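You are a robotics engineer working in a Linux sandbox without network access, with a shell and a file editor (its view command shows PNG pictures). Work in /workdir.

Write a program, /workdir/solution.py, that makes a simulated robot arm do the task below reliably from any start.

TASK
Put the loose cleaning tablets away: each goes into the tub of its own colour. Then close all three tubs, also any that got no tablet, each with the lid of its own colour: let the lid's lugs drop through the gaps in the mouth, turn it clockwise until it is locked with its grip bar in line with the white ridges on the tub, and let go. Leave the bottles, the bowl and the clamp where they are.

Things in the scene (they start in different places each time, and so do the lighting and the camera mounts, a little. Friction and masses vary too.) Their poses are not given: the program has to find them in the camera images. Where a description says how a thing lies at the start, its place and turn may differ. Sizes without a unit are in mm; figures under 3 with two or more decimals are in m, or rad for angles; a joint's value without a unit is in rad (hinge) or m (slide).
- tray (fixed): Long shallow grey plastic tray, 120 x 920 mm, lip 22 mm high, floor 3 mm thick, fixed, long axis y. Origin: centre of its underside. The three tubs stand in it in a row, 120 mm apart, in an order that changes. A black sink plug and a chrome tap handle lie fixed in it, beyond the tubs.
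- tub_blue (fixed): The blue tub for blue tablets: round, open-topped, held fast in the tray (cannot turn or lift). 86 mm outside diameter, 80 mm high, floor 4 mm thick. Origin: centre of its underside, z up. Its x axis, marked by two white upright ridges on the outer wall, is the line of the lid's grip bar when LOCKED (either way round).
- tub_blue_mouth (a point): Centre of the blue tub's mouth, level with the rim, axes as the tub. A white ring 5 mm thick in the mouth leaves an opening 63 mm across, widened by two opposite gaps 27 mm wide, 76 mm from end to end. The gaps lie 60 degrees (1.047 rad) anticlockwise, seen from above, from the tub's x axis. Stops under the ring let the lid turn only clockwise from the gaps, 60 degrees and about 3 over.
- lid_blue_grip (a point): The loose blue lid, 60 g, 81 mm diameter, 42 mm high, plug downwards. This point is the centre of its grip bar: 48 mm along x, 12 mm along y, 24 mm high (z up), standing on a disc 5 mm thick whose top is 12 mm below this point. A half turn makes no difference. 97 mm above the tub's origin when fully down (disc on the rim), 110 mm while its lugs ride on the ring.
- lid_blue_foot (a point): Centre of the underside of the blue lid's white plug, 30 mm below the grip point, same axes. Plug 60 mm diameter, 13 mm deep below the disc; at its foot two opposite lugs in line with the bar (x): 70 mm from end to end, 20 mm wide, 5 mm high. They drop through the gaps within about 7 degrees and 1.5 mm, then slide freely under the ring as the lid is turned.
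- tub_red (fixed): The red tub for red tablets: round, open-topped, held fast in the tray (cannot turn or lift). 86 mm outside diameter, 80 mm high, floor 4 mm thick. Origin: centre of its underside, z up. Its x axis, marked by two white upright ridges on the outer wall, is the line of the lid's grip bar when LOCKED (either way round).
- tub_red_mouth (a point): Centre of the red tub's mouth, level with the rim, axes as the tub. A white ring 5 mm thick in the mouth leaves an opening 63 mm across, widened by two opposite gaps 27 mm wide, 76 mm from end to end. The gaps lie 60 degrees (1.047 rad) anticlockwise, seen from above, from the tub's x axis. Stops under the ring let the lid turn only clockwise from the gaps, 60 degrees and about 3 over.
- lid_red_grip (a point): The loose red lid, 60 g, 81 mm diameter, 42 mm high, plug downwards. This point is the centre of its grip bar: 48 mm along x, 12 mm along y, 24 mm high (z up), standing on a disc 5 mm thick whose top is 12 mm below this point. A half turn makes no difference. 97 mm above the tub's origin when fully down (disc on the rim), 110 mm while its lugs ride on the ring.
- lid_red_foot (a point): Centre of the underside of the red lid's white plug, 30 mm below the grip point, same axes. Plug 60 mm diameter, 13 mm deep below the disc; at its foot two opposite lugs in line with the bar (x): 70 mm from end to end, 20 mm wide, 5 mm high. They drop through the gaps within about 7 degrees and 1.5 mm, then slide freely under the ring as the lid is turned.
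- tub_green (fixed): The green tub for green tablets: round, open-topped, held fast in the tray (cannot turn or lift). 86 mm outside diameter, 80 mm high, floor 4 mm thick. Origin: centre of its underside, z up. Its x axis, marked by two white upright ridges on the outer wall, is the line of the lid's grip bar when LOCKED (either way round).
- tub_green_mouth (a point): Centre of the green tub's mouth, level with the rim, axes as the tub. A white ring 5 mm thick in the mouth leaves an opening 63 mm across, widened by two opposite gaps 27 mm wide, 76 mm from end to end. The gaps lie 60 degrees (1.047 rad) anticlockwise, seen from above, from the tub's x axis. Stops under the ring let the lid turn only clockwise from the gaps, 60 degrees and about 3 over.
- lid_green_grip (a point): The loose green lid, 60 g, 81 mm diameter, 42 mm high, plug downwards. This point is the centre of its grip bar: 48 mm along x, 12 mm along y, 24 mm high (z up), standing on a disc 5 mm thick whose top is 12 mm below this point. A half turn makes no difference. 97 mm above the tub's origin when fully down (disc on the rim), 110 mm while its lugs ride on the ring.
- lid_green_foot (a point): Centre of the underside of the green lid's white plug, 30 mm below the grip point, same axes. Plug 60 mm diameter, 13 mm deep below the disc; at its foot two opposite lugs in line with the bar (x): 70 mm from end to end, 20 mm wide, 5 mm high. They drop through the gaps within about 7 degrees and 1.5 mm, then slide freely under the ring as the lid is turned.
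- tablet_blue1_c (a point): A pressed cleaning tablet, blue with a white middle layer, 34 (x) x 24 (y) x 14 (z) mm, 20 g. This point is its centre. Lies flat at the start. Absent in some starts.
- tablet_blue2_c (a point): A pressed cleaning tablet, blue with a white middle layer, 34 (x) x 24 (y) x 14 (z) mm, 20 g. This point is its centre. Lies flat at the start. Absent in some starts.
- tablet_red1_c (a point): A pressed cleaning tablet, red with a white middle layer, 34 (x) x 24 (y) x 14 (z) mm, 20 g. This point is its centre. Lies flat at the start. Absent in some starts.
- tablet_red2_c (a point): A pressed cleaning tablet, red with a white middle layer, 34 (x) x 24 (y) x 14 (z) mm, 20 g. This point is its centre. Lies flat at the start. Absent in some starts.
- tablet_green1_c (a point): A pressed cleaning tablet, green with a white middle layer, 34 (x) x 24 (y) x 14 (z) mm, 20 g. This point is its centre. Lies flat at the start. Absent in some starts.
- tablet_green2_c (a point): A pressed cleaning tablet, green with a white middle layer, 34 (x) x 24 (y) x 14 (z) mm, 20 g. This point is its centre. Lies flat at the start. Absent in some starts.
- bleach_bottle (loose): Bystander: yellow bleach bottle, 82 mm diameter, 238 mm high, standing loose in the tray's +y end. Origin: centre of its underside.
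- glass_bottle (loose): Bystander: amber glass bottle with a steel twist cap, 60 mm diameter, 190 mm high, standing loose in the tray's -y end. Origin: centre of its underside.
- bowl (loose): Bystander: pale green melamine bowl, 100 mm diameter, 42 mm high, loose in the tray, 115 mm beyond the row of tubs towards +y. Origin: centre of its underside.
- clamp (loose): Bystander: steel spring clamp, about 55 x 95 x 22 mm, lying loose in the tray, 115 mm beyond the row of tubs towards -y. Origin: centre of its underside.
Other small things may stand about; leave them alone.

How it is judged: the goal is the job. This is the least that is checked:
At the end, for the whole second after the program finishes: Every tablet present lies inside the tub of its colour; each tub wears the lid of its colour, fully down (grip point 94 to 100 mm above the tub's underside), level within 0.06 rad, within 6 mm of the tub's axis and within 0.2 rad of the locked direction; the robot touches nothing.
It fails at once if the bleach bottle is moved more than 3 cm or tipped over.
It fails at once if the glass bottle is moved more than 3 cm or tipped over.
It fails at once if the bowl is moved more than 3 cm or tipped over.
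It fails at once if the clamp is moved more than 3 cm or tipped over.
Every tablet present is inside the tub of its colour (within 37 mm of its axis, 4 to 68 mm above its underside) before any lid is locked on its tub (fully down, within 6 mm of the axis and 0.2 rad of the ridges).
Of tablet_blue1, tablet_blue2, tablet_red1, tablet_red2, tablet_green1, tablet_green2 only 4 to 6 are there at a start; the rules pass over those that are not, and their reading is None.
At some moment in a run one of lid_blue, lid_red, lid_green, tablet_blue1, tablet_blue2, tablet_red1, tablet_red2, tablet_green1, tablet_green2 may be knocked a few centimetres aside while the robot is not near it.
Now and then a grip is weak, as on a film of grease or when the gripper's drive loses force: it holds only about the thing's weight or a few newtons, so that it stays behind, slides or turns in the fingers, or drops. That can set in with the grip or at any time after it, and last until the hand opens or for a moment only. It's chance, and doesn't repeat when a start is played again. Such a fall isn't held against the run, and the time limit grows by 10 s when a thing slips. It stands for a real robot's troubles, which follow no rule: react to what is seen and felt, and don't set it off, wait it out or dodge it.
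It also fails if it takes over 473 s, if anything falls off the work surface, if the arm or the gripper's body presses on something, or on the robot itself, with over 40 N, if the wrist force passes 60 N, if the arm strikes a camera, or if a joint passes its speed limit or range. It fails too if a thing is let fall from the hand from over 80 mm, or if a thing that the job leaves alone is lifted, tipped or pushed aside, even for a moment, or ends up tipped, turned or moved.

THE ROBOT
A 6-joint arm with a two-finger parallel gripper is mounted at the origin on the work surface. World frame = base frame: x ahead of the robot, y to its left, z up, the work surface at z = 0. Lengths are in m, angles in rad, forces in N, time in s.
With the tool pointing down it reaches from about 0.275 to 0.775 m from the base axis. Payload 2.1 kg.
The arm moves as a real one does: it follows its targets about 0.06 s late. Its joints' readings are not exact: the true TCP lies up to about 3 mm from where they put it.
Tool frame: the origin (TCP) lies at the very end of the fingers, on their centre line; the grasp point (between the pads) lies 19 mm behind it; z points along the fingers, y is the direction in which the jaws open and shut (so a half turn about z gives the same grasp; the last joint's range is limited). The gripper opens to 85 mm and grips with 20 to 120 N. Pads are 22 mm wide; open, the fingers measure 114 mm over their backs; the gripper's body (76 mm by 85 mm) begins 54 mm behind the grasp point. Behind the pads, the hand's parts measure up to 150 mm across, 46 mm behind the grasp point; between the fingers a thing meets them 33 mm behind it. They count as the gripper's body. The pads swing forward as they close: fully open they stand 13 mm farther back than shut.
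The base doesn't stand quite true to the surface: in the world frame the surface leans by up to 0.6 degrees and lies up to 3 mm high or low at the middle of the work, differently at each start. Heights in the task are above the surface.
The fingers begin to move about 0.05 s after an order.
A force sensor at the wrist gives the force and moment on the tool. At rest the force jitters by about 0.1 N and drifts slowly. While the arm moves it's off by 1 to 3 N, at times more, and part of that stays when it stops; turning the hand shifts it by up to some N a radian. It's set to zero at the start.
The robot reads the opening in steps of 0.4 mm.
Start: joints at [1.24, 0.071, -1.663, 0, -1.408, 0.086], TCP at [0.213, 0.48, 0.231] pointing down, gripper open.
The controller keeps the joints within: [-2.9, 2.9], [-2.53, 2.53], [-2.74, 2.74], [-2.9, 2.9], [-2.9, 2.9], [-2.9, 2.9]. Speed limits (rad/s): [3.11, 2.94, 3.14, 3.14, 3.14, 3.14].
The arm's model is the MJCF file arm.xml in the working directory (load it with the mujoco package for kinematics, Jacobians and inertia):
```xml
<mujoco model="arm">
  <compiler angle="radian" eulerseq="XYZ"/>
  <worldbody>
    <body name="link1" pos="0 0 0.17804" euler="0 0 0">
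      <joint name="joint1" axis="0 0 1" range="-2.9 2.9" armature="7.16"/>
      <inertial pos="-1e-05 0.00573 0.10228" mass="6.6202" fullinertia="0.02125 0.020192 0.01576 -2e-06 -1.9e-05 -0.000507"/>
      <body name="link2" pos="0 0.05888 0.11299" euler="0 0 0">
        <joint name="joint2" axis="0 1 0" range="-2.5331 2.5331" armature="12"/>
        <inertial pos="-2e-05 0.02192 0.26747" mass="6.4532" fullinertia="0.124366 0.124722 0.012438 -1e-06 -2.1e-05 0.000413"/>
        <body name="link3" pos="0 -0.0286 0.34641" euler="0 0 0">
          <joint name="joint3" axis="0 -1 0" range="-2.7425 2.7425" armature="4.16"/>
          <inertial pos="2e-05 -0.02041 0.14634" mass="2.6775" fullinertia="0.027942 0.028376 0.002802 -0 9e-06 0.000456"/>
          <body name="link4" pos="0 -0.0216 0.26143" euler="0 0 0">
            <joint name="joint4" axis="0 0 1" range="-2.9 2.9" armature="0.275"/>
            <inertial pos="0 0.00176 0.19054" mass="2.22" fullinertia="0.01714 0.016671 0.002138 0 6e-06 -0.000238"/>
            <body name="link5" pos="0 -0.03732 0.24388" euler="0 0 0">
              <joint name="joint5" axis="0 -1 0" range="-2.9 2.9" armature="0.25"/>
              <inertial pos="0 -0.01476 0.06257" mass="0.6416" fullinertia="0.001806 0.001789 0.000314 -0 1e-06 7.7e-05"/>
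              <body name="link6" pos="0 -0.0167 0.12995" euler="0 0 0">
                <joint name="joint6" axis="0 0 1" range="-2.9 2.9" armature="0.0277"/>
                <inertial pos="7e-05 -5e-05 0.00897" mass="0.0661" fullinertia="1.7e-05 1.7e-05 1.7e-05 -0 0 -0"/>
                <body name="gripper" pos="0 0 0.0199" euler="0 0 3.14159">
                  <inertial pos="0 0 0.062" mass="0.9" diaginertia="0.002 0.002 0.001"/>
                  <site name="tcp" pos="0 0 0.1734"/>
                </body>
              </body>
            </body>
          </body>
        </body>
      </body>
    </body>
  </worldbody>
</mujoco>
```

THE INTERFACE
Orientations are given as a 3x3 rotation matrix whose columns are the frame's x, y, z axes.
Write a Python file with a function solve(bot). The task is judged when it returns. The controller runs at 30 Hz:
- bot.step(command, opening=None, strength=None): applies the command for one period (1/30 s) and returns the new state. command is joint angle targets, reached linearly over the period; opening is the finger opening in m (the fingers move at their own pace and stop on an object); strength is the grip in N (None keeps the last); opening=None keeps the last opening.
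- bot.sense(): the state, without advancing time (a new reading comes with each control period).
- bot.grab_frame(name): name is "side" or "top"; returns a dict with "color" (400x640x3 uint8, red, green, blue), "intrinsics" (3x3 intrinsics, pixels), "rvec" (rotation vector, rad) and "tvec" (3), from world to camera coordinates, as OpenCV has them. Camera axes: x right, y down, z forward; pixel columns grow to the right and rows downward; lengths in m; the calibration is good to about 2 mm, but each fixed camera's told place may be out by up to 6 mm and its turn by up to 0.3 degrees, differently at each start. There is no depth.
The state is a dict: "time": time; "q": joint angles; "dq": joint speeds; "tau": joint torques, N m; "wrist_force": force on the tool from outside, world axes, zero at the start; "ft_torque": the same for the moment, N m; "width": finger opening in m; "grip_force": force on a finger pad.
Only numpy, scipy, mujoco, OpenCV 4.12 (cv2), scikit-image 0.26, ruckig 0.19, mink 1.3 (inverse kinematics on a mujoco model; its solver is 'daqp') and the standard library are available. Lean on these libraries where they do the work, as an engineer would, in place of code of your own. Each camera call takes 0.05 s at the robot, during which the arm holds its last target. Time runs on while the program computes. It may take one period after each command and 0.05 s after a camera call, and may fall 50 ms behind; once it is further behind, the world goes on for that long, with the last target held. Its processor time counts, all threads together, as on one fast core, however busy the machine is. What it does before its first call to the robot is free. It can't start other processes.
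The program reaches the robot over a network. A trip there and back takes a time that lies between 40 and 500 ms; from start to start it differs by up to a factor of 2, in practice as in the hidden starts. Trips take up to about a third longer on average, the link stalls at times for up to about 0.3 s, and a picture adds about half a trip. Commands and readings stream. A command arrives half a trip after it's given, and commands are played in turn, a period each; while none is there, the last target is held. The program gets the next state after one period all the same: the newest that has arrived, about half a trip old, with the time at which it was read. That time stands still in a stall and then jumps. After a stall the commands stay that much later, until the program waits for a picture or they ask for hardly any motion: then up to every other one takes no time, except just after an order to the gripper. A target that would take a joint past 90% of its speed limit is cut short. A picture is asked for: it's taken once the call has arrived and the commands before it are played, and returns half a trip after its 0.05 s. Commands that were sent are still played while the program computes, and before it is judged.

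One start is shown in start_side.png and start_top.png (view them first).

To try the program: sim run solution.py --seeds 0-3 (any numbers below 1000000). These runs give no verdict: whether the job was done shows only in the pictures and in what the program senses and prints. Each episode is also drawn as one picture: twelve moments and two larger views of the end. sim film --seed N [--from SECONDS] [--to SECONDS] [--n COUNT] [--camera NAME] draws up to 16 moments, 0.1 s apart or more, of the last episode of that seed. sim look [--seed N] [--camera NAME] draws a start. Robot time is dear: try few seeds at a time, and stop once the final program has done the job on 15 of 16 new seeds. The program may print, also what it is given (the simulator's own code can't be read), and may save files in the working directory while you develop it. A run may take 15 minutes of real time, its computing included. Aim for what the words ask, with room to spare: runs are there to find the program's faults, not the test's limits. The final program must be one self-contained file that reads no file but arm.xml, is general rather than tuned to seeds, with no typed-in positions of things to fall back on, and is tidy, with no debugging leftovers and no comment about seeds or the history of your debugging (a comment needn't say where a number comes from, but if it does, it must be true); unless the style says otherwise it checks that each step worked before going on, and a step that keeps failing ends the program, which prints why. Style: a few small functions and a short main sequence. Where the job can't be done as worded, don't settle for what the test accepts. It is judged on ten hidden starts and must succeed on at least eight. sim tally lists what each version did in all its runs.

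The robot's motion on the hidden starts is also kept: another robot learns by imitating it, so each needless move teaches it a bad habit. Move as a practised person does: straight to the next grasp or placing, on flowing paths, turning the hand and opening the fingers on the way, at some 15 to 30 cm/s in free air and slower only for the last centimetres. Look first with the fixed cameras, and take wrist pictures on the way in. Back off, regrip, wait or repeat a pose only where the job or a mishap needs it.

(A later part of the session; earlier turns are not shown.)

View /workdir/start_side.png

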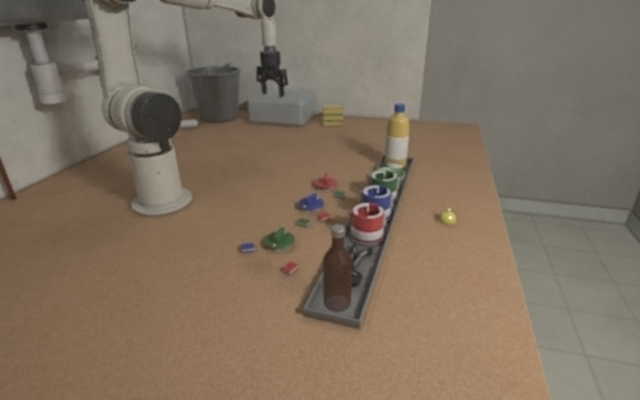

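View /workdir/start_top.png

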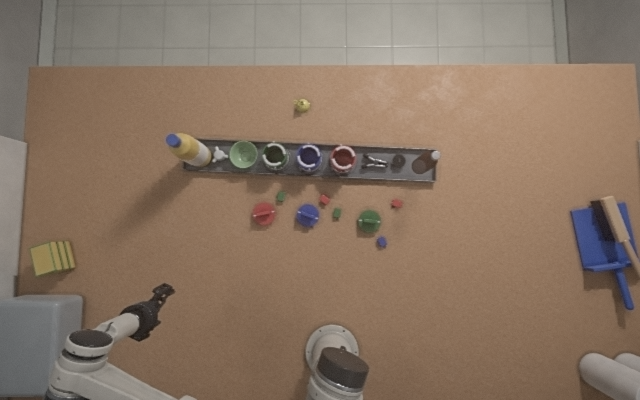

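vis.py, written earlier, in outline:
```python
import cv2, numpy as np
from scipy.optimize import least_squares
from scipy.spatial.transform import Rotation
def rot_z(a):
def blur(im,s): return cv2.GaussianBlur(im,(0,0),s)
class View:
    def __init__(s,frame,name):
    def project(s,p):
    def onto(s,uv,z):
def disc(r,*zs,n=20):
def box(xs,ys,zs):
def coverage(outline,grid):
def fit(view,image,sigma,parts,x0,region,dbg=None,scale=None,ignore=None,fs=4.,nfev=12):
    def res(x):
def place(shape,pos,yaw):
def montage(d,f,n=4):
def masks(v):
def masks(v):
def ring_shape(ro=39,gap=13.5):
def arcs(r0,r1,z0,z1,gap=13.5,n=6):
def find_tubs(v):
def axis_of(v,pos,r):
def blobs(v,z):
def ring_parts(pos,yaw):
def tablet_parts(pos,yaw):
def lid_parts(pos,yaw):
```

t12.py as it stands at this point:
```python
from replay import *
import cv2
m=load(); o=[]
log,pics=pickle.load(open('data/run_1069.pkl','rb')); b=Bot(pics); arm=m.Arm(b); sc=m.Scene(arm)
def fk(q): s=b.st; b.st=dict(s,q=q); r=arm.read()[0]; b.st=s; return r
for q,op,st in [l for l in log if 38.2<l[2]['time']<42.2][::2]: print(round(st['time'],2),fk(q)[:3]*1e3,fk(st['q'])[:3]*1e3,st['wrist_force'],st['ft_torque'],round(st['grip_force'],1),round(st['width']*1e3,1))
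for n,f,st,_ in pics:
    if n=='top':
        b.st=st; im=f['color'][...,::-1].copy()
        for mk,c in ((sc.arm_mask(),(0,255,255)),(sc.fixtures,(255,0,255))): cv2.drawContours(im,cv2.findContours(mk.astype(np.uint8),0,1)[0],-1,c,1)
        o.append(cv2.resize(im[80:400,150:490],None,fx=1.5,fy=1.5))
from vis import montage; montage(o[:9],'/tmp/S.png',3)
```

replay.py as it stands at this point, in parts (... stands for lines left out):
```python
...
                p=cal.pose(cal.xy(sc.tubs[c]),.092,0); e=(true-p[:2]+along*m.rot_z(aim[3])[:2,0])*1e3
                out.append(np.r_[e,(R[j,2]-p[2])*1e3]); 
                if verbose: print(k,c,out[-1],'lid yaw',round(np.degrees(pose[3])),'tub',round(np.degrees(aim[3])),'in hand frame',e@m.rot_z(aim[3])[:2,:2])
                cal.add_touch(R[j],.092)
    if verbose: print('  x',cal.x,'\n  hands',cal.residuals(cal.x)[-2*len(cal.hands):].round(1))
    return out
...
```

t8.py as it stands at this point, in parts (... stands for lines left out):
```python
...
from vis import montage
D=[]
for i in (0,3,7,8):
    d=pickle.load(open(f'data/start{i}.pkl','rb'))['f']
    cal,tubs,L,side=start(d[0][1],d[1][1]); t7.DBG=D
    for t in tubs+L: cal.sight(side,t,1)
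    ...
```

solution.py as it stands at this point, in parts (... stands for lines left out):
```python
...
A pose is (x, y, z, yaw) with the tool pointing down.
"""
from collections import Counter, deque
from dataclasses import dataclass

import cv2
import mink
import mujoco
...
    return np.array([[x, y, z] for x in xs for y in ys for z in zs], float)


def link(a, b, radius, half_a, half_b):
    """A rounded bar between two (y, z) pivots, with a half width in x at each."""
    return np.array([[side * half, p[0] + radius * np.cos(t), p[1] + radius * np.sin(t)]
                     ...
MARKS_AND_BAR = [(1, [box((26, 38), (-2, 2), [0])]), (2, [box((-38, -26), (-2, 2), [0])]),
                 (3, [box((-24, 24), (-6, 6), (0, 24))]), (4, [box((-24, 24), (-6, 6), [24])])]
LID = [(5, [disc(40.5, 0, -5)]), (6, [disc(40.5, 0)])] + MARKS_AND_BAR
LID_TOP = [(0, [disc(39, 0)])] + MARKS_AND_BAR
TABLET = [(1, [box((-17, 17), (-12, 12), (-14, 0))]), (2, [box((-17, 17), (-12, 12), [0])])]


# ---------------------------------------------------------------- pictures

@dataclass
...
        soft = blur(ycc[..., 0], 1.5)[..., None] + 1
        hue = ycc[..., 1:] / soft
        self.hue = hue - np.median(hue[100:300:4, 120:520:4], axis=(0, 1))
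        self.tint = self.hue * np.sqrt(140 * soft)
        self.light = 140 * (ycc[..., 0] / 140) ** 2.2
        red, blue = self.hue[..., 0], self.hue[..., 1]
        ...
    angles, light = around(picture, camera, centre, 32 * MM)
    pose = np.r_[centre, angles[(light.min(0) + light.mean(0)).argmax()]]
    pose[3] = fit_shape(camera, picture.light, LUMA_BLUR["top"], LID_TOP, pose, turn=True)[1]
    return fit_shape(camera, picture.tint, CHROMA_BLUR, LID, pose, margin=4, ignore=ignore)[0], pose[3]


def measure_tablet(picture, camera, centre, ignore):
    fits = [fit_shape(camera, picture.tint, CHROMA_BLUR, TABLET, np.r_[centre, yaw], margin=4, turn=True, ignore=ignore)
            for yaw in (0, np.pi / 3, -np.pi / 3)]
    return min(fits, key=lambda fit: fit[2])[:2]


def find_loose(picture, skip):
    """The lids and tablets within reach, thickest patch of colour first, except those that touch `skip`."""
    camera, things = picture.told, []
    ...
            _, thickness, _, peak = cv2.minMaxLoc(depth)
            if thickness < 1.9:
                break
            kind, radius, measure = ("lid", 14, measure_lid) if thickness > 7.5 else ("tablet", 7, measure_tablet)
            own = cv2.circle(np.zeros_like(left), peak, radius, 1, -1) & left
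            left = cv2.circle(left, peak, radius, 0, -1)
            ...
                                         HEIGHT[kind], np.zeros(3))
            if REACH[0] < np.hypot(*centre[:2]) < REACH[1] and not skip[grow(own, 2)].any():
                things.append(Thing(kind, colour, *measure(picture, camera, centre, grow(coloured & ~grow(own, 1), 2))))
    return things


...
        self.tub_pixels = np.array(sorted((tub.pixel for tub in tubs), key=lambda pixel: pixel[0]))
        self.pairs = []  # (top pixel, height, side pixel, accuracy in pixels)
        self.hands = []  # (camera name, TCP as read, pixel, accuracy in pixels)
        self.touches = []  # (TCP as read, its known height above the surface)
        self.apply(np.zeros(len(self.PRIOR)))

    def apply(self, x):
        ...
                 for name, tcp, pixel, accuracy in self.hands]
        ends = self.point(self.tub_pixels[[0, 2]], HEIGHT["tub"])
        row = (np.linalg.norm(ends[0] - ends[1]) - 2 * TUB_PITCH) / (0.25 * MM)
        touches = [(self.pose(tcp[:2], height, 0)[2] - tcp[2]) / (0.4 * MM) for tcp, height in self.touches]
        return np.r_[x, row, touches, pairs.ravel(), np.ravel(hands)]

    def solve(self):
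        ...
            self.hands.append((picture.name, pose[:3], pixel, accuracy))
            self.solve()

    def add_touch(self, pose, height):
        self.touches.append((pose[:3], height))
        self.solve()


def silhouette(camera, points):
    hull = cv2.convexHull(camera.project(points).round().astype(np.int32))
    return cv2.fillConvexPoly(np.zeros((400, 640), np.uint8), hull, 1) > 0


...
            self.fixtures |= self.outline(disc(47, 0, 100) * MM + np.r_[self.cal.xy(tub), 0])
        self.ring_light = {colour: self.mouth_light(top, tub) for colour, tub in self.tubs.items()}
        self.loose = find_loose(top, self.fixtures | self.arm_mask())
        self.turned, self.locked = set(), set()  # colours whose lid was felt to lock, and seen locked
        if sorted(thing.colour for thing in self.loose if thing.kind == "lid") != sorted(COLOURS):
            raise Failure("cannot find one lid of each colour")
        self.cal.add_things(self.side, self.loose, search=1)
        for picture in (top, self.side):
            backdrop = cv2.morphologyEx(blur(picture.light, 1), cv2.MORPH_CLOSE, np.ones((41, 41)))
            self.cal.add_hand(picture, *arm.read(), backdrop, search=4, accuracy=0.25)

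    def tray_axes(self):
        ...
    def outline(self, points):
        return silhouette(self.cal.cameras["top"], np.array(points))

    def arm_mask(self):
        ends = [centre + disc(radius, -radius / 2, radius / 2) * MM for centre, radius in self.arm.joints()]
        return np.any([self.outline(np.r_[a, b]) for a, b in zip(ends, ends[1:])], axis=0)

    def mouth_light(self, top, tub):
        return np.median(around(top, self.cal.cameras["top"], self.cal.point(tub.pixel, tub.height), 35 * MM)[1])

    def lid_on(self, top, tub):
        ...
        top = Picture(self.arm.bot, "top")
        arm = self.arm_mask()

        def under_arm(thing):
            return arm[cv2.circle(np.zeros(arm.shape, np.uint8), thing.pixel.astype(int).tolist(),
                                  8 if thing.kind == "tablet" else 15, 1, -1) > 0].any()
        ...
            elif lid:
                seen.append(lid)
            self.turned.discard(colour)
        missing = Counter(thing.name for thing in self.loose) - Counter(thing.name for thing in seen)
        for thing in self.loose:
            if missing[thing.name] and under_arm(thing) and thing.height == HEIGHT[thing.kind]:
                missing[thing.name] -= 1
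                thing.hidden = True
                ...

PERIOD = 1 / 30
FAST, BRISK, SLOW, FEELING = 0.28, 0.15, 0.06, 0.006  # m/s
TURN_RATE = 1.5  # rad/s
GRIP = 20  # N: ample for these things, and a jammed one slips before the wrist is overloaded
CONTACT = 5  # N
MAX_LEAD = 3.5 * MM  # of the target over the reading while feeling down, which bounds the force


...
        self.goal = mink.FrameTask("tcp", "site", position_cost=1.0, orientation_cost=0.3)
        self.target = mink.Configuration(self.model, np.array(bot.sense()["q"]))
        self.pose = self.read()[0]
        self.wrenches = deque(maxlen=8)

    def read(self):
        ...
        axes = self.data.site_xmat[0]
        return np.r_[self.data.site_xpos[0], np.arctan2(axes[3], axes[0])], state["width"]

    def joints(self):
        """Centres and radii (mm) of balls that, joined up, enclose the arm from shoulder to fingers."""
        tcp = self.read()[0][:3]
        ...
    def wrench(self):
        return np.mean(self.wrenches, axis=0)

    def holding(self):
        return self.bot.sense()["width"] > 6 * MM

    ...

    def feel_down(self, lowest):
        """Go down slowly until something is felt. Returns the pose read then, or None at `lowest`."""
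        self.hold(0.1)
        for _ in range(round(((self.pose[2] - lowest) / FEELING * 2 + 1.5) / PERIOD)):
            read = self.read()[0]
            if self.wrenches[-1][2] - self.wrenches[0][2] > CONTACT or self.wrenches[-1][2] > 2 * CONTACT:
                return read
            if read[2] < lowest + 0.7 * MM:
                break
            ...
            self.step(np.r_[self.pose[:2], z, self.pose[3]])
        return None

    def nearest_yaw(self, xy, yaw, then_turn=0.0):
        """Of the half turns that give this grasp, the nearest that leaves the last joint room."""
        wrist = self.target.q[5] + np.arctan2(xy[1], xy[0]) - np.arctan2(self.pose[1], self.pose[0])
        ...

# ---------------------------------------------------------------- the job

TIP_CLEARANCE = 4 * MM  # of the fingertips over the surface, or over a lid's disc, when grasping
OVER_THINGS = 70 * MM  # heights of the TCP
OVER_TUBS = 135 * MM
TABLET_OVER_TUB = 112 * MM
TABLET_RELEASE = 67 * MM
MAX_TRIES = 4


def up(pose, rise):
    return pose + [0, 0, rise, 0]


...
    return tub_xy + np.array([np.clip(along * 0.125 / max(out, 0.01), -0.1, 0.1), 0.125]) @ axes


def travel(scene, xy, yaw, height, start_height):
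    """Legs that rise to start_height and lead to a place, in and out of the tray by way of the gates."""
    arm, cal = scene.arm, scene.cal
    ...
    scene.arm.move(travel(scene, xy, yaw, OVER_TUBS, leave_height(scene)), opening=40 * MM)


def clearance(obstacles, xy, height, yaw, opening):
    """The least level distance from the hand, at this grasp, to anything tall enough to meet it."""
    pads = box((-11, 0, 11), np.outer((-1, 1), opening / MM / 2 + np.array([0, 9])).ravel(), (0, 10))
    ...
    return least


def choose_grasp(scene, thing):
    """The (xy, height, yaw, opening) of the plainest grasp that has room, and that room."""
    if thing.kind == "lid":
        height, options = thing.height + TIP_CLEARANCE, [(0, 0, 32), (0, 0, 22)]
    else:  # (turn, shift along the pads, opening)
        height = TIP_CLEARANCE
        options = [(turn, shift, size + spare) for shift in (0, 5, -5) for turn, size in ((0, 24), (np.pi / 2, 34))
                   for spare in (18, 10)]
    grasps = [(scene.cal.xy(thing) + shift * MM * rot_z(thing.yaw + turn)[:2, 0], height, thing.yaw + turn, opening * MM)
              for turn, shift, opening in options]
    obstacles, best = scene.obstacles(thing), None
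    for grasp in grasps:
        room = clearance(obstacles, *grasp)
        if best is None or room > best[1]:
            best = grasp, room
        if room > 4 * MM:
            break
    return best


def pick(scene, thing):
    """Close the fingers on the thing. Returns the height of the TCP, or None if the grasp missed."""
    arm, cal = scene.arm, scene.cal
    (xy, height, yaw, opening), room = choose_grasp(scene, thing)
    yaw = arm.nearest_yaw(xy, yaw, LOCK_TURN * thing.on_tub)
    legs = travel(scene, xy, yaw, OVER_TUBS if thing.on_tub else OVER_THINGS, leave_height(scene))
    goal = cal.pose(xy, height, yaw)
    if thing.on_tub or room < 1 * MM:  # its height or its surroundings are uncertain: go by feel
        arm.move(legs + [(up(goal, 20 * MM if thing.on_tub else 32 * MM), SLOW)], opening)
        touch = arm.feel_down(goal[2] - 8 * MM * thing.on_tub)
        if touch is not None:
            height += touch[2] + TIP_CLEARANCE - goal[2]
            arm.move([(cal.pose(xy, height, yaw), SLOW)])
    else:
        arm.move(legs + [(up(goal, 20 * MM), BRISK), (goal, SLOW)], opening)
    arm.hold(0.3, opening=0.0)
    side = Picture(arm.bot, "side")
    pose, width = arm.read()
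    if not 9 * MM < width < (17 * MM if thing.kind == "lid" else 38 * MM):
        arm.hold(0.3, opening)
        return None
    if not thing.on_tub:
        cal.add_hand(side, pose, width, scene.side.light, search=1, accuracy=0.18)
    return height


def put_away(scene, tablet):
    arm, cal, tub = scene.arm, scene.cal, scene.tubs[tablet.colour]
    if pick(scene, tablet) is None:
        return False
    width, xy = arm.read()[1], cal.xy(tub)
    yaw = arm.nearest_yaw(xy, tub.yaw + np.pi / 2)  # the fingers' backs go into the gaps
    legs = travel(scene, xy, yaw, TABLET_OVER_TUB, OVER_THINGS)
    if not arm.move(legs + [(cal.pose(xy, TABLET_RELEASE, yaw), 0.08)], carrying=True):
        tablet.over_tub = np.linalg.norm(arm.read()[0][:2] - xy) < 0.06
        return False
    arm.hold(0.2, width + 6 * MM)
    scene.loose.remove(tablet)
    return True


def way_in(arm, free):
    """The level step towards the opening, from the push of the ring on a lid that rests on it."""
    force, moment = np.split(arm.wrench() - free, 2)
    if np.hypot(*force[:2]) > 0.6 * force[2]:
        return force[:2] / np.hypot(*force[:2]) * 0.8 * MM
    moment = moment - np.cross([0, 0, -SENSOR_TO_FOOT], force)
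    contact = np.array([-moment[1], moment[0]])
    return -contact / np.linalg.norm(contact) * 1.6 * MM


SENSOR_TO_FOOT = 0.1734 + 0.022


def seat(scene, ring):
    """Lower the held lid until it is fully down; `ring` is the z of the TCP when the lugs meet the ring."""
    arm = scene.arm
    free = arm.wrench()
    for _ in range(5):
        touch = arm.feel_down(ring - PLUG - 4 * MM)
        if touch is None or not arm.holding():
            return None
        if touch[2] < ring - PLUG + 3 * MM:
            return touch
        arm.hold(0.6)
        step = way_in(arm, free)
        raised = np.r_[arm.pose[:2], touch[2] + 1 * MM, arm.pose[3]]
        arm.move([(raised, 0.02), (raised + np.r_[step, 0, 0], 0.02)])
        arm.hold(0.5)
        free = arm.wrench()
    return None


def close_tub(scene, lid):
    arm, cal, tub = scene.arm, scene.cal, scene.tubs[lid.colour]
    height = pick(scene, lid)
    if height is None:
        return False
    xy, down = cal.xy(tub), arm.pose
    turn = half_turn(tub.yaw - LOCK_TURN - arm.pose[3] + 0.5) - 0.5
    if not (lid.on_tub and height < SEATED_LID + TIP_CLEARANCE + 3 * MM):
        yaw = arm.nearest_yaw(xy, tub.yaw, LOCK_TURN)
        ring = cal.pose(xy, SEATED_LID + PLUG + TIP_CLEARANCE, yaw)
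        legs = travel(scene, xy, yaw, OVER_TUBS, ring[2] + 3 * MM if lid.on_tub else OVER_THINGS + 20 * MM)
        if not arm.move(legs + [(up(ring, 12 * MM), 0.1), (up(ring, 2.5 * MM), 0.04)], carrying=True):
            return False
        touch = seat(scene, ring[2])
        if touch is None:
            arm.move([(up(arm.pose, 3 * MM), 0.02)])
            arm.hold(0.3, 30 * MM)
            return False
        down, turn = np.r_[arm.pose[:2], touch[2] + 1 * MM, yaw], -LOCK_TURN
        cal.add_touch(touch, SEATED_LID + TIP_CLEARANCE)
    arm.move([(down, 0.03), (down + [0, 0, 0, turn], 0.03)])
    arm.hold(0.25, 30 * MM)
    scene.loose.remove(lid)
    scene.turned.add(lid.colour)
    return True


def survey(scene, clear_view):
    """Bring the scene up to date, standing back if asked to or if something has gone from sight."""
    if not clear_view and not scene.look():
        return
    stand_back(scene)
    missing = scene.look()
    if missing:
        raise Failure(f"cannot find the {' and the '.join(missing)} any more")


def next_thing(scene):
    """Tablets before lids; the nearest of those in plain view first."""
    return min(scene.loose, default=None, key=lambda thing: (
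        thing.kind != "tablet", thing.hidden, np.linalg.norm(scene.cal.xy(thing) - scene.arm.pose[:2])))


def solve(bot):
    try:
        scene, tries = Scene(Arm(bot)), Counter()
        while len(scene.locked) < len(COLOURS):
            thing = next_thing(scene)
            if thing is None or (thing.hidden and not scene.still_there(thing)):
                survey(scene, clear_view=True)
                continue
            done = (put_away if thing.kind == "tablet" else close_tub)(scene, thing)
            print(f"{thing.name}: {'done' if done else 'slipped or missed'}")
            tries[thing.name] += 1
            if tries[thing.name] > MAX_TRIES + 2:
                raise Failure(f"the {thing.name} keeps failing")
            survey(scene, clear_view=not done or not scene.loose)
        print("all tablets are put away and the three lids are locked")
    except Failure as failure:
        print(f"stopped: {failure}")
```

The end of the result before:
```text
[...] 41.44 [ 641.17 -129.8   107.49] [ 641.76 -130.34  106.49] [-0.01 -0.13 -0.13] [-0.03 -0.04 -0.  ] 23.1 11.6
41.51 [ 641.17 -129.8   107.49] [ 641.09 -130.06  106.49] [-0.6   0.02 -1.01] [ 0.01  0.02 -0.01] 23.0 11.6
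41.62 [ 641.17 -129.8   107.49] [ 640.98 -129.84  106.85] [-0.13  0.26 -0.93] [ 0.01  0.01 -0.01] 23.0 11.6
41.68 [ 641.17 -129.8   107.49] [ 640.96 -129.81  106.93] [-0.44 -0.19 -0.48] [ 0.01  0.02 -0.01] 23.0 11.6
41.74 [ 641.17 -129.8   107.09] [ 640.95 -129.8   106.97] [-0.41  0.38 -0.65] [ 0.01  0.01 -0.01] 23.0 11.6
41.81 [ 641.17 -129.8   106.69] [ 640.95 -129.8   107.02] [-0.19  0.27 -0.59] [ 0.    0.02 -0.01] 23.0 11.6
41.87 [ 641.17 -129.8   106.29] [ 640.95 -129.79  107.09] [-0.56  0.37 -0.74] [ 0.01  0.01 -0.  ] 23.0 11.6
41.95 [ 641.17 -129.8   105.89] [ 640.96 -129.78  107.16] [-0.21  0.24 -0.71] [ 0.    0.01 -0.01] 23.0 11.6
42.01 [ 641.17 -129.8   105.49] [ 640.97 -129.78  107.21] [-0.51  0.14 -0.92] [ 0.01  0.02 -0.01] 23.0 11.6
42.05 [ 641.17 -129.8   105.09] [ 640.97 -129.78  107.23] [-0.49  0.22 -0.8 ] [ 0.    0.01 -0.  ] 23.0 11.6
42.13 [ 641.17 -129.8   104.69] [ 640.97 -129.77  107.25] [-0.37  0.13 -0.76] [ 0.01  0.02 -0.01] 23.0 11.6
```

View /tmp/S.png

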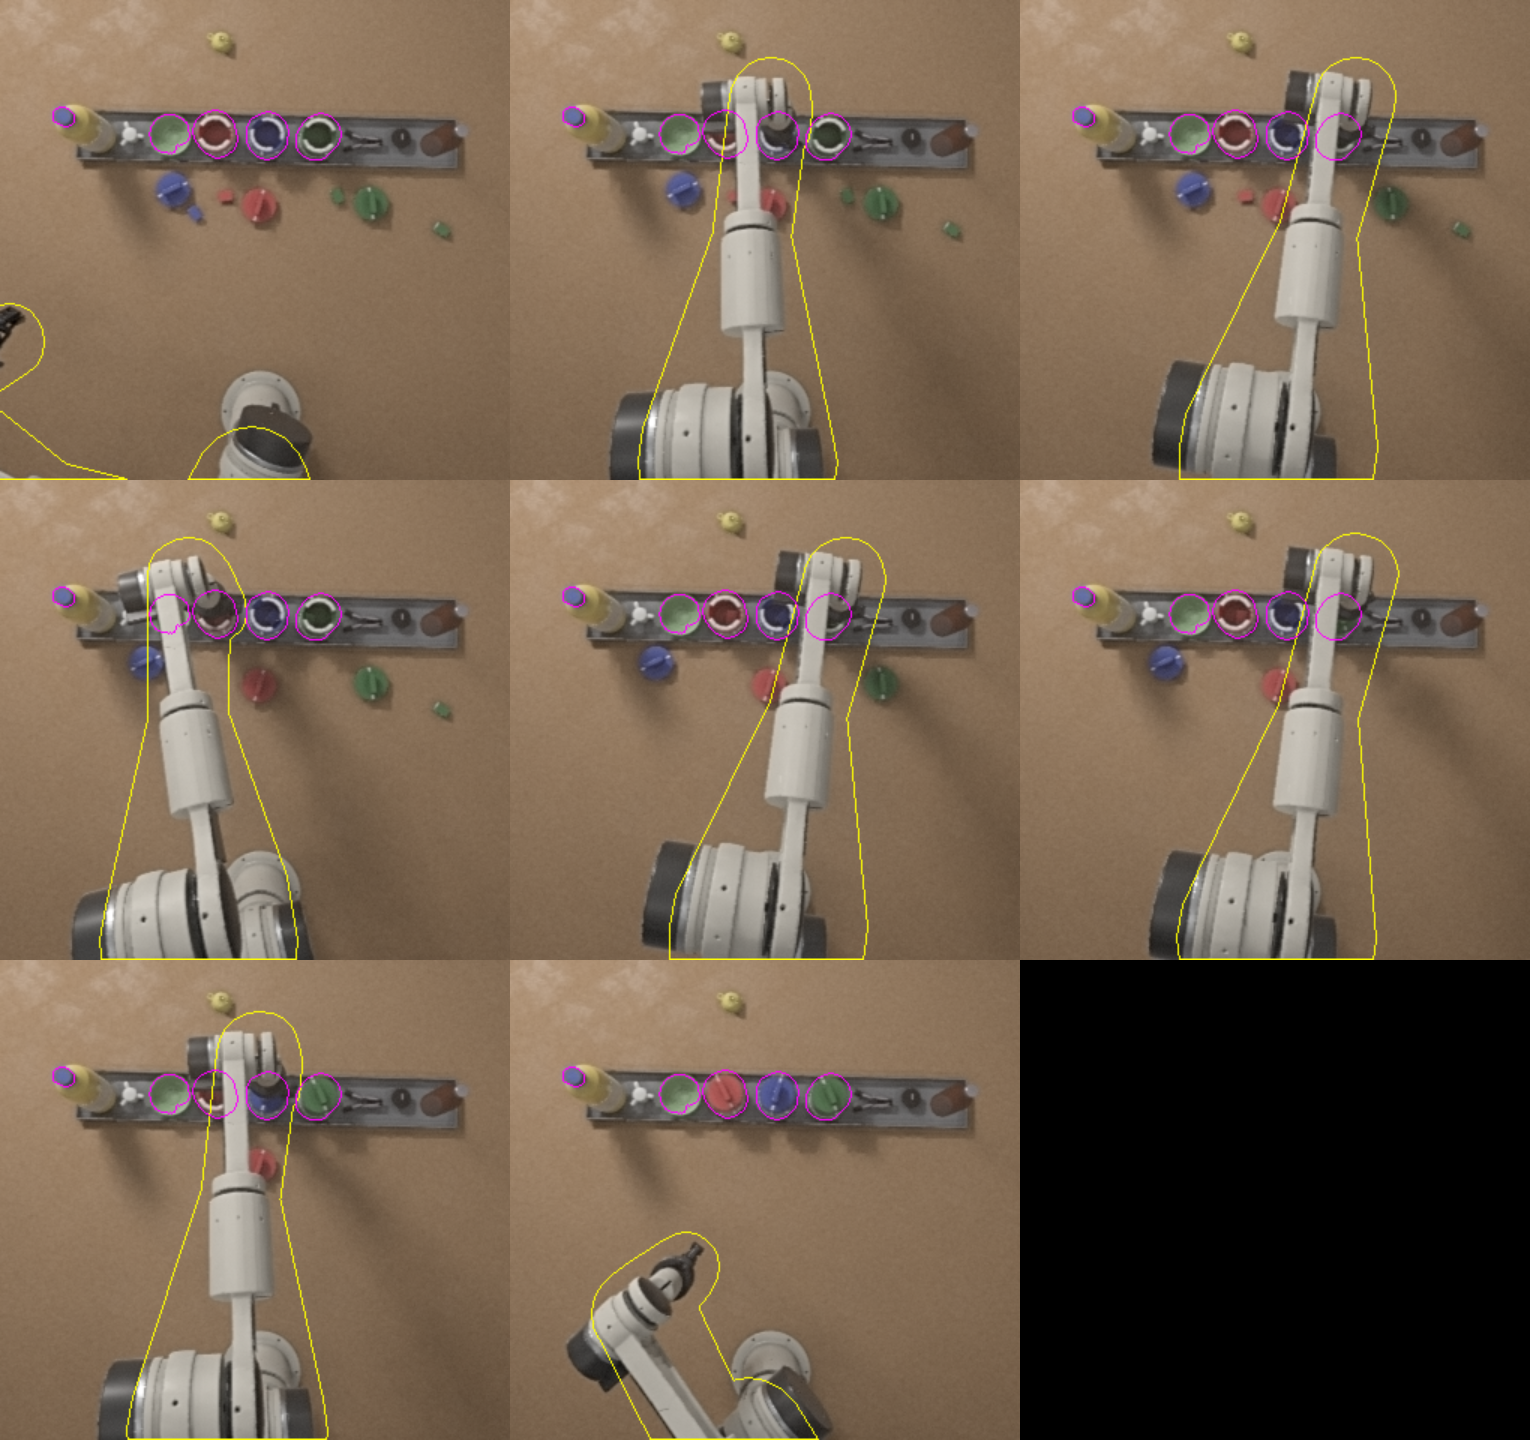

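```bash
cd /workdir; python - <<'E'
s=open('solution.py').read()
def R(a,b,n=1):
    global s
    assert s.count(a)>=1,a
    s=s.replace(a,b)
def between(a,b,new):
    global s
    i=s.index(a); j=s.index(b,i) if b else len(s)
    s=s[:i]+new+s[j:]
R('np.sqrt(140 * soft)','soft')
R('''def link(a, b''','''def sector(radius, start, stop):
    angles = np.linspace(start, stop, 5)
    return np.r_[np.c_[radius * np.cos(angles), radius * np.sin(angles), -np.ones(5)], [[0, 0, -1]]]


def link(a, b''')
R('''LID_TOP = [(0, [disc(39, 0)])] + MARKS_AND_BAR
''','''LID_TOP = [(0, [disc(39, 0)])] + MARKS_AND_BAR
# Every sector has its own colour, so that a shadow on the disc does not move its centre.
LID_RIM = [(4 + k, [sector(40.6, (k - 0.6) * np.pi / 4, (k + 0.6) * np.pi / 4)]) for k in range(8)]
LID_RIM += [(3, [disc(26, 0)])] + MARKS_AND_BAR[:2]
''')
R('CHROMA_BLUR, LID, pose, margin=4','CHROMA_BLUR, LID_RIM, pose, margin=4')
between('def measure_tablet','def find_loose','')
between('            kind, radius, measure =','    return things','''            kind, radius = ("lid", 14) if thickness > 7.5 else ("tablet", 7)
            own = cv2.circle(np.zeros_like(left), peak, radius, 1, -1) & left
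            left = cv2.circle(left, peak, radius, 0, -1)
            pixel, axes = cv2.PCACompute(np.argwhere(own)[:, ::-1].astype(float), None)
            centre, ahead = camera.back_project([pixel[0], pixel[0] + axes[0]], HEIGHT[kind], np.zeros(3))
            if not REACH[0] < np.hypot(*centre[:2]) < REACH[1] or skip[grow(own, 2)].any():
                continue
            others = grow(coloured & ~grow(own, 1), 2)
            if kind == "lid":
                pixel, yaw = measure_lid(picture, camera, centre, others)
            else:
                pose = np.r_[centre, np.arctan2(*(ahead - centre)[1::-1])]
                pixel, yaw, _ = fit_shape(camera, picture.tint, CHROMA_BLUR, TABLET, pose, 4, turn=True, ignore=others)
            things.append(Thing(kind, colour, pixel, yaw))
''')
R('''        self.touches = []  # (TCP as read, its known height above the surface)
''','')
between('        touches = [','        return np.r_[x, row','')
R('row, touches,','row,')
between('\n    def add_touch','\n\ndef silhouette','')
R('accuracy=0.25','accuracy=0.5')
R('''        self.turned, self.locked''','''        self.aim = np.array([-1.0, 0.5]) * MM  # where the mouths are felt, less where they are seen
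        self.turned, self.locked''')
between('    def arm_mask','    def mouth_light','''    def arm_mask(self):
        balls = (np.vstack([centre + disc(radius, -radius / 2, radius / 2) * MM for centre in ends])
                 for *ends, radius in self.arm.capsules())
        return np.any([self.outline(points) for points in balls], axis=0)

''')
between('    def joints(self)','    def holding','''    def capsules(self):
        """(end, end, radius in mm) around the arm's links and joint housings, as last read."""
        tcp = self.read()[0][:3]
        shoulder, elbow, forearm, wrist = self.data.xpos[2:6]
        left = self.data.xmat[2].reshape(3, 3)[:, 1]
        return [(shoulder, elbow + 0.05 * left, 75), (elbow - 0.01 * left, elbow + 0.09 * left, 70),
                (elbow - 0.02 * left, forearm, 45), (forearm, wrist + 0.04 * left, 45),
                (wrist, wrist + 0.07 * left, 45), (wrist, tcp, 45), (tcp + [0, 0, 0.05], tcp + [0, 0, 0.1], 68)]

    def wrench(self, age=0):
        """Force and moment, averaged over the four readings that came `age` periods ago."""
        return np.mean(list(self.wrenches)[-4 - age:][:4], axis=0)

''')
R('deque(maxlen=8)','deque(maxlen=30)')
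R('''        self.hold(0.1)
''','')
R('''            if self.wrenches[-1][2] - self.wrenches[0][2] > CONTACT or self.wrenches[-1][2] > 2 * CONTACT:
''','''            if self.wrenches[-1][2] > CONTACT + min(self.wrench(age=12)[2], CONTACT):
''')
between('    def nearest_yaw','\n\n# ------','''    def yaws(self, xy, yaw, then_turn=0.0):
        """The half turns of this grasp that the last joint allows at xy, leaving room for a clockwise turn."""
        neutral = self.pose[3] + self.target.q[5] + np.arctan2(xy[1], xy[0]) - np.arctan2(self.pose[1], self.pose[0])
        turns = half_turn(yaw - neutral) + np.pi * np.array([-1, 0, 1])
        return [neutral + turn for turn in turns if then_turn - WRIST_RANGE < turn < WRIST_RANGE]
''')
R('''TURN_RATE = 1.5  # rad/s
''','''TURN_RATE = 1.5  # rad/s
WRIST_RANGE = 2.75
SENSOR_TO_LID_FOOT = 195 * MM
''')
R('''        missing = Counter(thing.name for thing in self.loose) - Counter(thing.name for thing in seen)
''','''        expected = [thing.name for thing in self.loose if thing.kind == "tablet"]
        expected += [f"{colour} lid" for colour in COLOURS if colour not in self.turned | self.locked]
        missing = Counter(expected) - Counter(thing.name for thing in seen)
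''')
R('under_arm(thing) and thing.height == HEIGHT[thing.kind]','under_arm(thing)')
between('TIP_CLEARANCE = 4','def up(','''TIP_CLEARANCE = 4 * MM  # of the fingertips over the surface, or over a lid's disc, when grasping
FEEL_FROM = 32 * MM  # above a grasp whose height or surroundings are uncertain
OVER_THINGS = 70 * MM  # this and the following: heights of the TCP
OVER_TUBS = 135 * MM
TABLET_OVER_TUB = 112 * MM
TABLET_RELEASE = 67 * MM
MAX_FAILS = 4  # with one kind and colour of thing


''')
between('def travel','def clearance','''def travel(scene, xy, yaw, height, rise=42 * MM):
    """Legs that rise clear and lead to a height over xy, going in and out of the tray by way of the gates."""
    arm, cal = scene.arm, scene.cal
    middle, axes = scene.tray_axes()
    here = arm.pose[:2] + cal.offset(arm.pose)[:2]
    now = arm.pose[2] - cal.pose(here, 0, 0)[2]
    clear = max(now, np.clip(now + rise, OVER_THINGS, OVER_TUBS))
    leaving, entering = ((p - middle) @ axes[1] < 0.07 for p in (here, xy))
    points = [(here, clear), (xy, height)]
    if leaving != entering:
        tub, other = (here, xy) if leaving else (xy, here)
        if (other - middle) @ axes[1] > 0.125 or abs((other - tub) @ axes[0]) > 0.1:
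            points.insert(1, (gate(scene, tub, other), clear if leaving else height))
        else:
            points[0 if entering else 1] = (other, max(clear, height))
    lengths = np.cumsum([0] + [np.linalg.norm(b[0] - a[0]) + 1e-6 for a, b in zip(points, points[1:])])
    yaws = arm.pose[3] + (yaw - arm.pose[3]) * lengths / lengths[-1]
    return [(cal.pose(*point, y), FAST if i else BRISK) for i, (point, y) in enumerate(zip(points, yaws))]


def stand_back(scene):
    """Draw the arm in, out of the top camera's view of the work."""
    x, y, _, yaw = scene.arm.pose
    bearing = np.copysign(0.6, y)
    legs = travel(scene, 0.32 * rot_z(bearing)[:2, 0], yaw + bearing - np.arctan2(y, x), OVER_TUBS)
    scene.arm.move(legs, opening=40 * MM)


''')
between('def choose_grasp',None,'''def choose_grasp(scene, thing):
    """The (xy, height, yaw, opening) of the plainest grasp that has room, and that room."""
    if thing.kind == "lid":  # options are (turn, shift along the pads, opening)
        height, options = thing.height + TIP_CLEARANCE, [(0, 0, 32), (0, 0, 22)]
    else:
        height, options = TIP_CLEARANCE, [(turn, shift, size + spare) for shift in (0, 5, -5)
                                          for turn, size in ((0, 24), (np.pi / 2, 34)) for spare in (18, 10)]
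    obstacles, best, most = scene.obstacles(thing), None, -np.inf
    for turn, shift, opening in options:
        xy, yaw = scene.cal.xy(thing) + shift * MM * rot_z(thing.yaw + turn)[:2, 0], thing.yaw + turn
        room = clearance(obstacles, xy, height, yaw, opening * MM)
        if room > 4 * MM:
            return (xy, height, yaw, opening * MM), room
        if room > most and clearance(obstacles, xy, height + FEEL_FROM + 8 * MM, yaw, opening * MM) > 0:
            best, most = (xy, height, yaw, opening * MM), room
    if best is None:
        raise Failure(f"the hand has no room to reach the {thing.name}")
    return best, most


def pick(scene, thing, final_yaws):
    """Close the fingers on the thing, turned for the least turning on the way to it and on to its tub.

    Returns the height of the TCP and the yaw to arrive at the tub with, or None if the grasp missed.
    """
    arm, cal = scene.arm, scene.cal
    (xy, height, yaw, opening), room = choose_grasp(scene, thing)
    yaw, final_yaw = min(product(arm.yaws(xy, yaw, LOCK_TURN * thing.on_tub), final_yaws),
                         key=lambda pair: abs(pair[0] - arm.pose[3]) + abs(pair[1] - pair[0]))
    legs = travel(scene, xy, yaw, OVER_TUBS if thing.on_tub else OVER_THINGS)
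    goal = cal.pose(xy, height, yaw)
    if thing.on_tub or room < 1 * MM:
        arm.move(legs + [(up(goal, 20 * MM if thing.on_tub else FEEL_FROM), SLOW)], opening)
        touch = arm.feel_down(goal[2] - 8 * MM * thing.on_tub)
        if touch is not None:
            height += touch[2] + TIP_CLEARANCE - goal[2]
            arm.move([(cal.pose(xy, height, yaw), SLOW)])
    else:
        arm.move(legs + [(up(goal, 20 * MM), BRISK), (goal, SLOW)], opening)
    arm.hold(0.3, opening=0.0)
    side = Picture(arm.bot, "side")
    pose, width = arm.read()
    if not 9 * MM < width < (17 * MM if thing.kind == "lid" else 38 * MM):
        arm.hold(0.3, opening)
        return None
    if not thing.on_tub:
        cal.add_hand(side, pose, width, scene.side.light, search=1, accuracy=0.18)
    return height, final_yaw


def put_away(scene, tablet):
    """Take the tablet and let it go inside its tub, with the fingers' backs in the gaps."""
    arm, cal, tub = scene.arm, scene.cal, scene.tubs[tablet.colour]
    grasp = pick(scene, tablet, arm.yaws(cal.xy(tub), tub.yaw + np.pi / 2))
    if grasp is None:
        return False
    width, xy, yaw = arm.read()[1], cal.xy(tub) + scene.aim, grasp[1]
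    legs = travel(scene, xy, yaw, TABLET_OVER_TUB) + [(cal.pose(xy, TABLET_RELEASE, yaw), 0.08)]
    held = arm.move(legs, carrying=True)
    if held:
        arm.hold(0.2, width + 6 * MM)
    if held or np.linalg.norm(arm.pose[:2] - xy) < 30 * MM:  # lost at the mouth, it is in unless it is seen outside
        scene.loose.remove(tablet)
    return held


def way_in(push):
    """The level step towards the opening, from the wrench of the ring on a lid that has caught on it."""
    force, moment = push[:3], push[3:] - np.cross([0, 0, -SENSOR_TO_LID_FOOT], push[:3])
    if np.hypot(*force[:2]) > force[2]:  # already in, and rubbing
        return force[:2] / np.hypot(*force[:2]) * 0.8 * MM
    return np.array([moment[1], -moment[0]]) / np.hypot(*moment[:2]) * 1.6 * MM


def seat(arm, seated):
    """Lower the held lid until it is felt fully down, near z = `seated`. Returns the pose read there, or None."""
    for _ in range(5):
        touch = arm.feel_down(seated - 4 * MM)
        if touch is None or not arm.holding():
            return None
        if touch[2] < seated + 3 * MM:
            return touch
        free = arm.wrench(age=12)
        arm.hold(0.2)
        raised = np.r_[arm.pose[:2], touch[2] + 1.5 * MM, arm.pose[3]]
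        arm.move([(raised, 0.03), (raised + np.r_[way_in(arm.wrench() - free), 0, 0], 0.02)])
        for _ in range(30):
            if arm.wrench()[2] - free[2] > CONTACT / 2:
                arm.hold(PERIOD)
    return None


def put_on(scene, tub, yaw):
    """Carry the held lid to the tub and seat it. Returns the pose to turn it at, or None."""
    arm, xy = scene.arm, scene.cal.xy(tub) + scene.aim
    seated = scene.cal.pose(xy, SEATED_LID + TIP_CLEARANCE, yaw)
    legs = travel(scene, xy, yaw, OVER_TUBS, rise=68 * MM)
    if not arm.move(legs + [(up(seated, PLUG + 12 * MM), 0.1), (up(seated, PLUG + 2.5 * MM), 0.04)], carrying=True):
        return None
    touch = seat(arm, seated[2])
    if touch is None:
        arm.move([(np.r_[seated[:2], arm.read()[0][2] + 1 * MM, yaw], 0.02)])
        arm.hold(0.3, 30 * MM)
        return None
    scene.aim += np.clip(arm.pose[:2] - seated[:2], -2 * MM, 2 * MM)
    return np.r_[arm.pose[:2], touch[2] + 1 * MM, yaw]


def close_tub(scene, lid):
    """Take the lid, seat it unless it is found seated already, turn it to the ridges and let go."""
    arm, tub = scene.arm, scene.tubs[lid.colour]
    grasp = pick(scene, lid, arm.yaws(scene.cal.xy(tub), tub.yaw, LOCK_TURN))
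    if grasp is None:
        return False
    height, yaw = grasp
    down = arm.pose if lid.on_tub and height < SEATED_LID + TIP_CLEARANCE + 3 * MM else put_on(scene, tub, yaw)
    if down is None:
        return False
    turn = half_turn(tub.yaw - LOCK_TURN / 2 - down[3]) - LOCK_TURN / 2
    arm.move([(down, 0.03), (down + [0, 0, 0, turn], 0.03)])
    arm.hold(0.25, 30 * MM)
    scene.loose.remove(lid)
    scene.turned.add(lid.colour)
    return True


def survey(scene, clear_view):
    """Bring the scene up to date, standing back if asked to or if something has gone from sight."""
    if clear_view or scene.look():
        stand_back(scene)
        missing = scene.look()
        if missing:
            raise Failure(f"cannot find the {' and the '.join(missing)} any more")


def next_thing(scene):
    """Tablets before lids; the nearest of those in plain view first."""
    if not scene.loose:
        raise Failure("cannot see that every lid is locked")
    return min(scene.loose, key=lambda thing: (
        thing.kind != "tablet", thing.hidden, np.linalg.norm(scene.cal.xy(thing) - scene.arm.pose[:2])))


def solve(bot):
    try:
        scene, tries = Scene(Arm(bot)), Counter()
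        while len(scene.locked) < len(COLOURS):
            thing = next_thing(scene)
            tries[thing.name] += 1
            if tries[thing.name] > MAX_TRIES:
                raise Failure(f"too many failed tries with the {thing.name}")
            job = put_away if thing.kind == "tablet" else close_tub
            done = (not thing.hidden or scene.still_there(thing)) and job(scene, thing)
            print(f"{thing.name}: {'done' if done else 'moved, missed or slipped; looking again'}")
            survey(scene, clear_view=not done or not scene.loose)
        print("the tablets are put away and all three lids are locked")
    except Failure as failure:
        print(f"stopped: {failure}")
''')
R('MAX_FAILS = 4  # with one kind and colour of thing','MAX_TRIES = 6  # for one kind and colour of thing')
R('from dataclasses import dataclass\n','from dataclasses import dataclass\nfrom itertools import product\n')
open('solution.py','w').write(s)
w=open('devwrap.txt').read()
w=w.replace("lambda r,arm,free:f'{r*1e3} {arm.wrench()-free}'","lambda r,p:f'{r*1e3} {p}'").replace("lambda r,sc,ring:f'seat error {(r[2]-ring+PLUG)*1e3:.1f} F {sc.arm.wrench()}'","lambda r,arm,z:f'z error {(r[2]-z)*1e3:.1f} side force before {arm.wrench(12)[:2]}'")
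w=w.replace("        if d>1:","        if t.kind=='lid' and .25<d<=1: print('    lid jitter',t.name,round(d*3.6,1))\n        if d>1:")
open('devwrap.txt','w').write(w)
r=open('replay.py').read().replace("cal.add_touch(R[j],.092)","pass"); open('replay.py','w').write(r)
E
OMP_NUM_THREADS=1 python replay.py | grep -v '^  '
cat > t13.py <<'E'
from replay import *
import vis,time
m=load(); worst=0
for i in range(12):
    d=pickle.load(open(f'data/start{i}.pkl','rb'))['f']; st={'q':np.array([1.2395,.07095,-1.6635,0,-1.4077,.0865]),'width':.0855}
    b=Bot([(n,f,st) for n,f in d]); t=time.process_time(); sc=m.Scene(m.Arm(b)); t=time.process_time()-t
    tabs=vis.survey(vis.View(d[0][1],'top'))[2]
    dy=[np.degrees(m.half_turn(x.yaw-min(tabs,key=lambda u:np.linalg.norm(u[1][:2]-sc.cal.xy(x)))[1][3])) for x in sc.loose if x.kind=='tablet']
    G=[m.choose_grasp(sc,x) for x in sc.loose]
    print(i,round(t,2),len(tabs),len(sc.cal.hands),np.round(dy),[(round(g[0][3]*1e3),round(g[1]*1e3)) for g in G if g[1]<.012])
E
OMP_NUM_THREADS=1 python t13.py; sed -i '/^for q,op/d' t12.py; python t12.py
```

View /tmp/S.png

```text
348684 red [-0.59  0.77 -1.13] lid yaw 16 tub 66 in hand frame [0.46 0.85]
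348684 green [-1.27  0.34 -1.99] lid yaw 81 tub 59 in hand frame [-0.37  1.26]
348684 blue [-0.91  0.82 -2.18] lid yaw 78 tub 56 in hand frame [0.16 1.21]
232907 green [-0.93  0.58  0.4 ] lid yaw 18 tub 46 in hand frame [-0.23  1.08]
232907 red [-1.64 -0.29 -0.92] lid yaw 48 tub 56 in hand frame [-1.16  1.19]
232907 blue [-1.32 -0.11  0.16] lid yaw 44 tub 31 in hand frame [-1.19  0.59]
204557 red [-2.13  0.42  0.52] lid yaw 52 tub 38 in hand frame [-1.43  1.63]
204557 blue [-2.4   0.75 -0.93] lid yaw 61 tub 22 in hand frame [-1.95  1.58]
204557 green [-1.82  0.22  0.09] lid yaw -120 tub 84 in hand frame [0.04 1.83]
1069 green [-1.61  1.86 -0.26] lid yaw 7 tub 83 in hand frame [1.67 1.81]
1069 blue [-0.19  1.92 -1.06] lid yaw -63 tub 45 in hand frame [1.23 1.49]
1069 red [-1.53  1.97 -1.19] lid yaw -16 tub 88 in hand frame [1.9  1.61]
mean [-1.36  0.77 -0.71] median [-1.43  0.66 -0.93] sd [0.61 0.74 0.85]
0 0.54 5 2 [-0. -0. -0.  0. -0.] [(34, 6), (42, 11)]
1 0.56 4 2 [ 0.  0. -0. -0.] [(42, 8)]
2 0.54 5 2 [ 3.  0. -0.  0. -0.] []
3 0.55 4 2 [ 1. -0.  0.  0.] []
4 0.54 4 2 [ 1. -0. -0.  0.] [(42, 10)]
5 0.55 6 2 [ 0.  0. -0. -0.  1. -0.] [(42, 10)]
6 0.54 4 2 [-0. -0.  0.  0.] [(42, 10)]
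7 0.53 5 2 [-0. -2.  2. -0. -0.] []
8 0.55 5 2 [-1. -0.  0. -0. -0.] []
9 0.54 5 2 [-0.  0.  0. -0. -0.] [(42, 7)]
10 0.55 4 2 [0. 0. 0. 0.] []
11 0.58 6 2 [ 0. -0. -0. -1.  0. -0.] []
```

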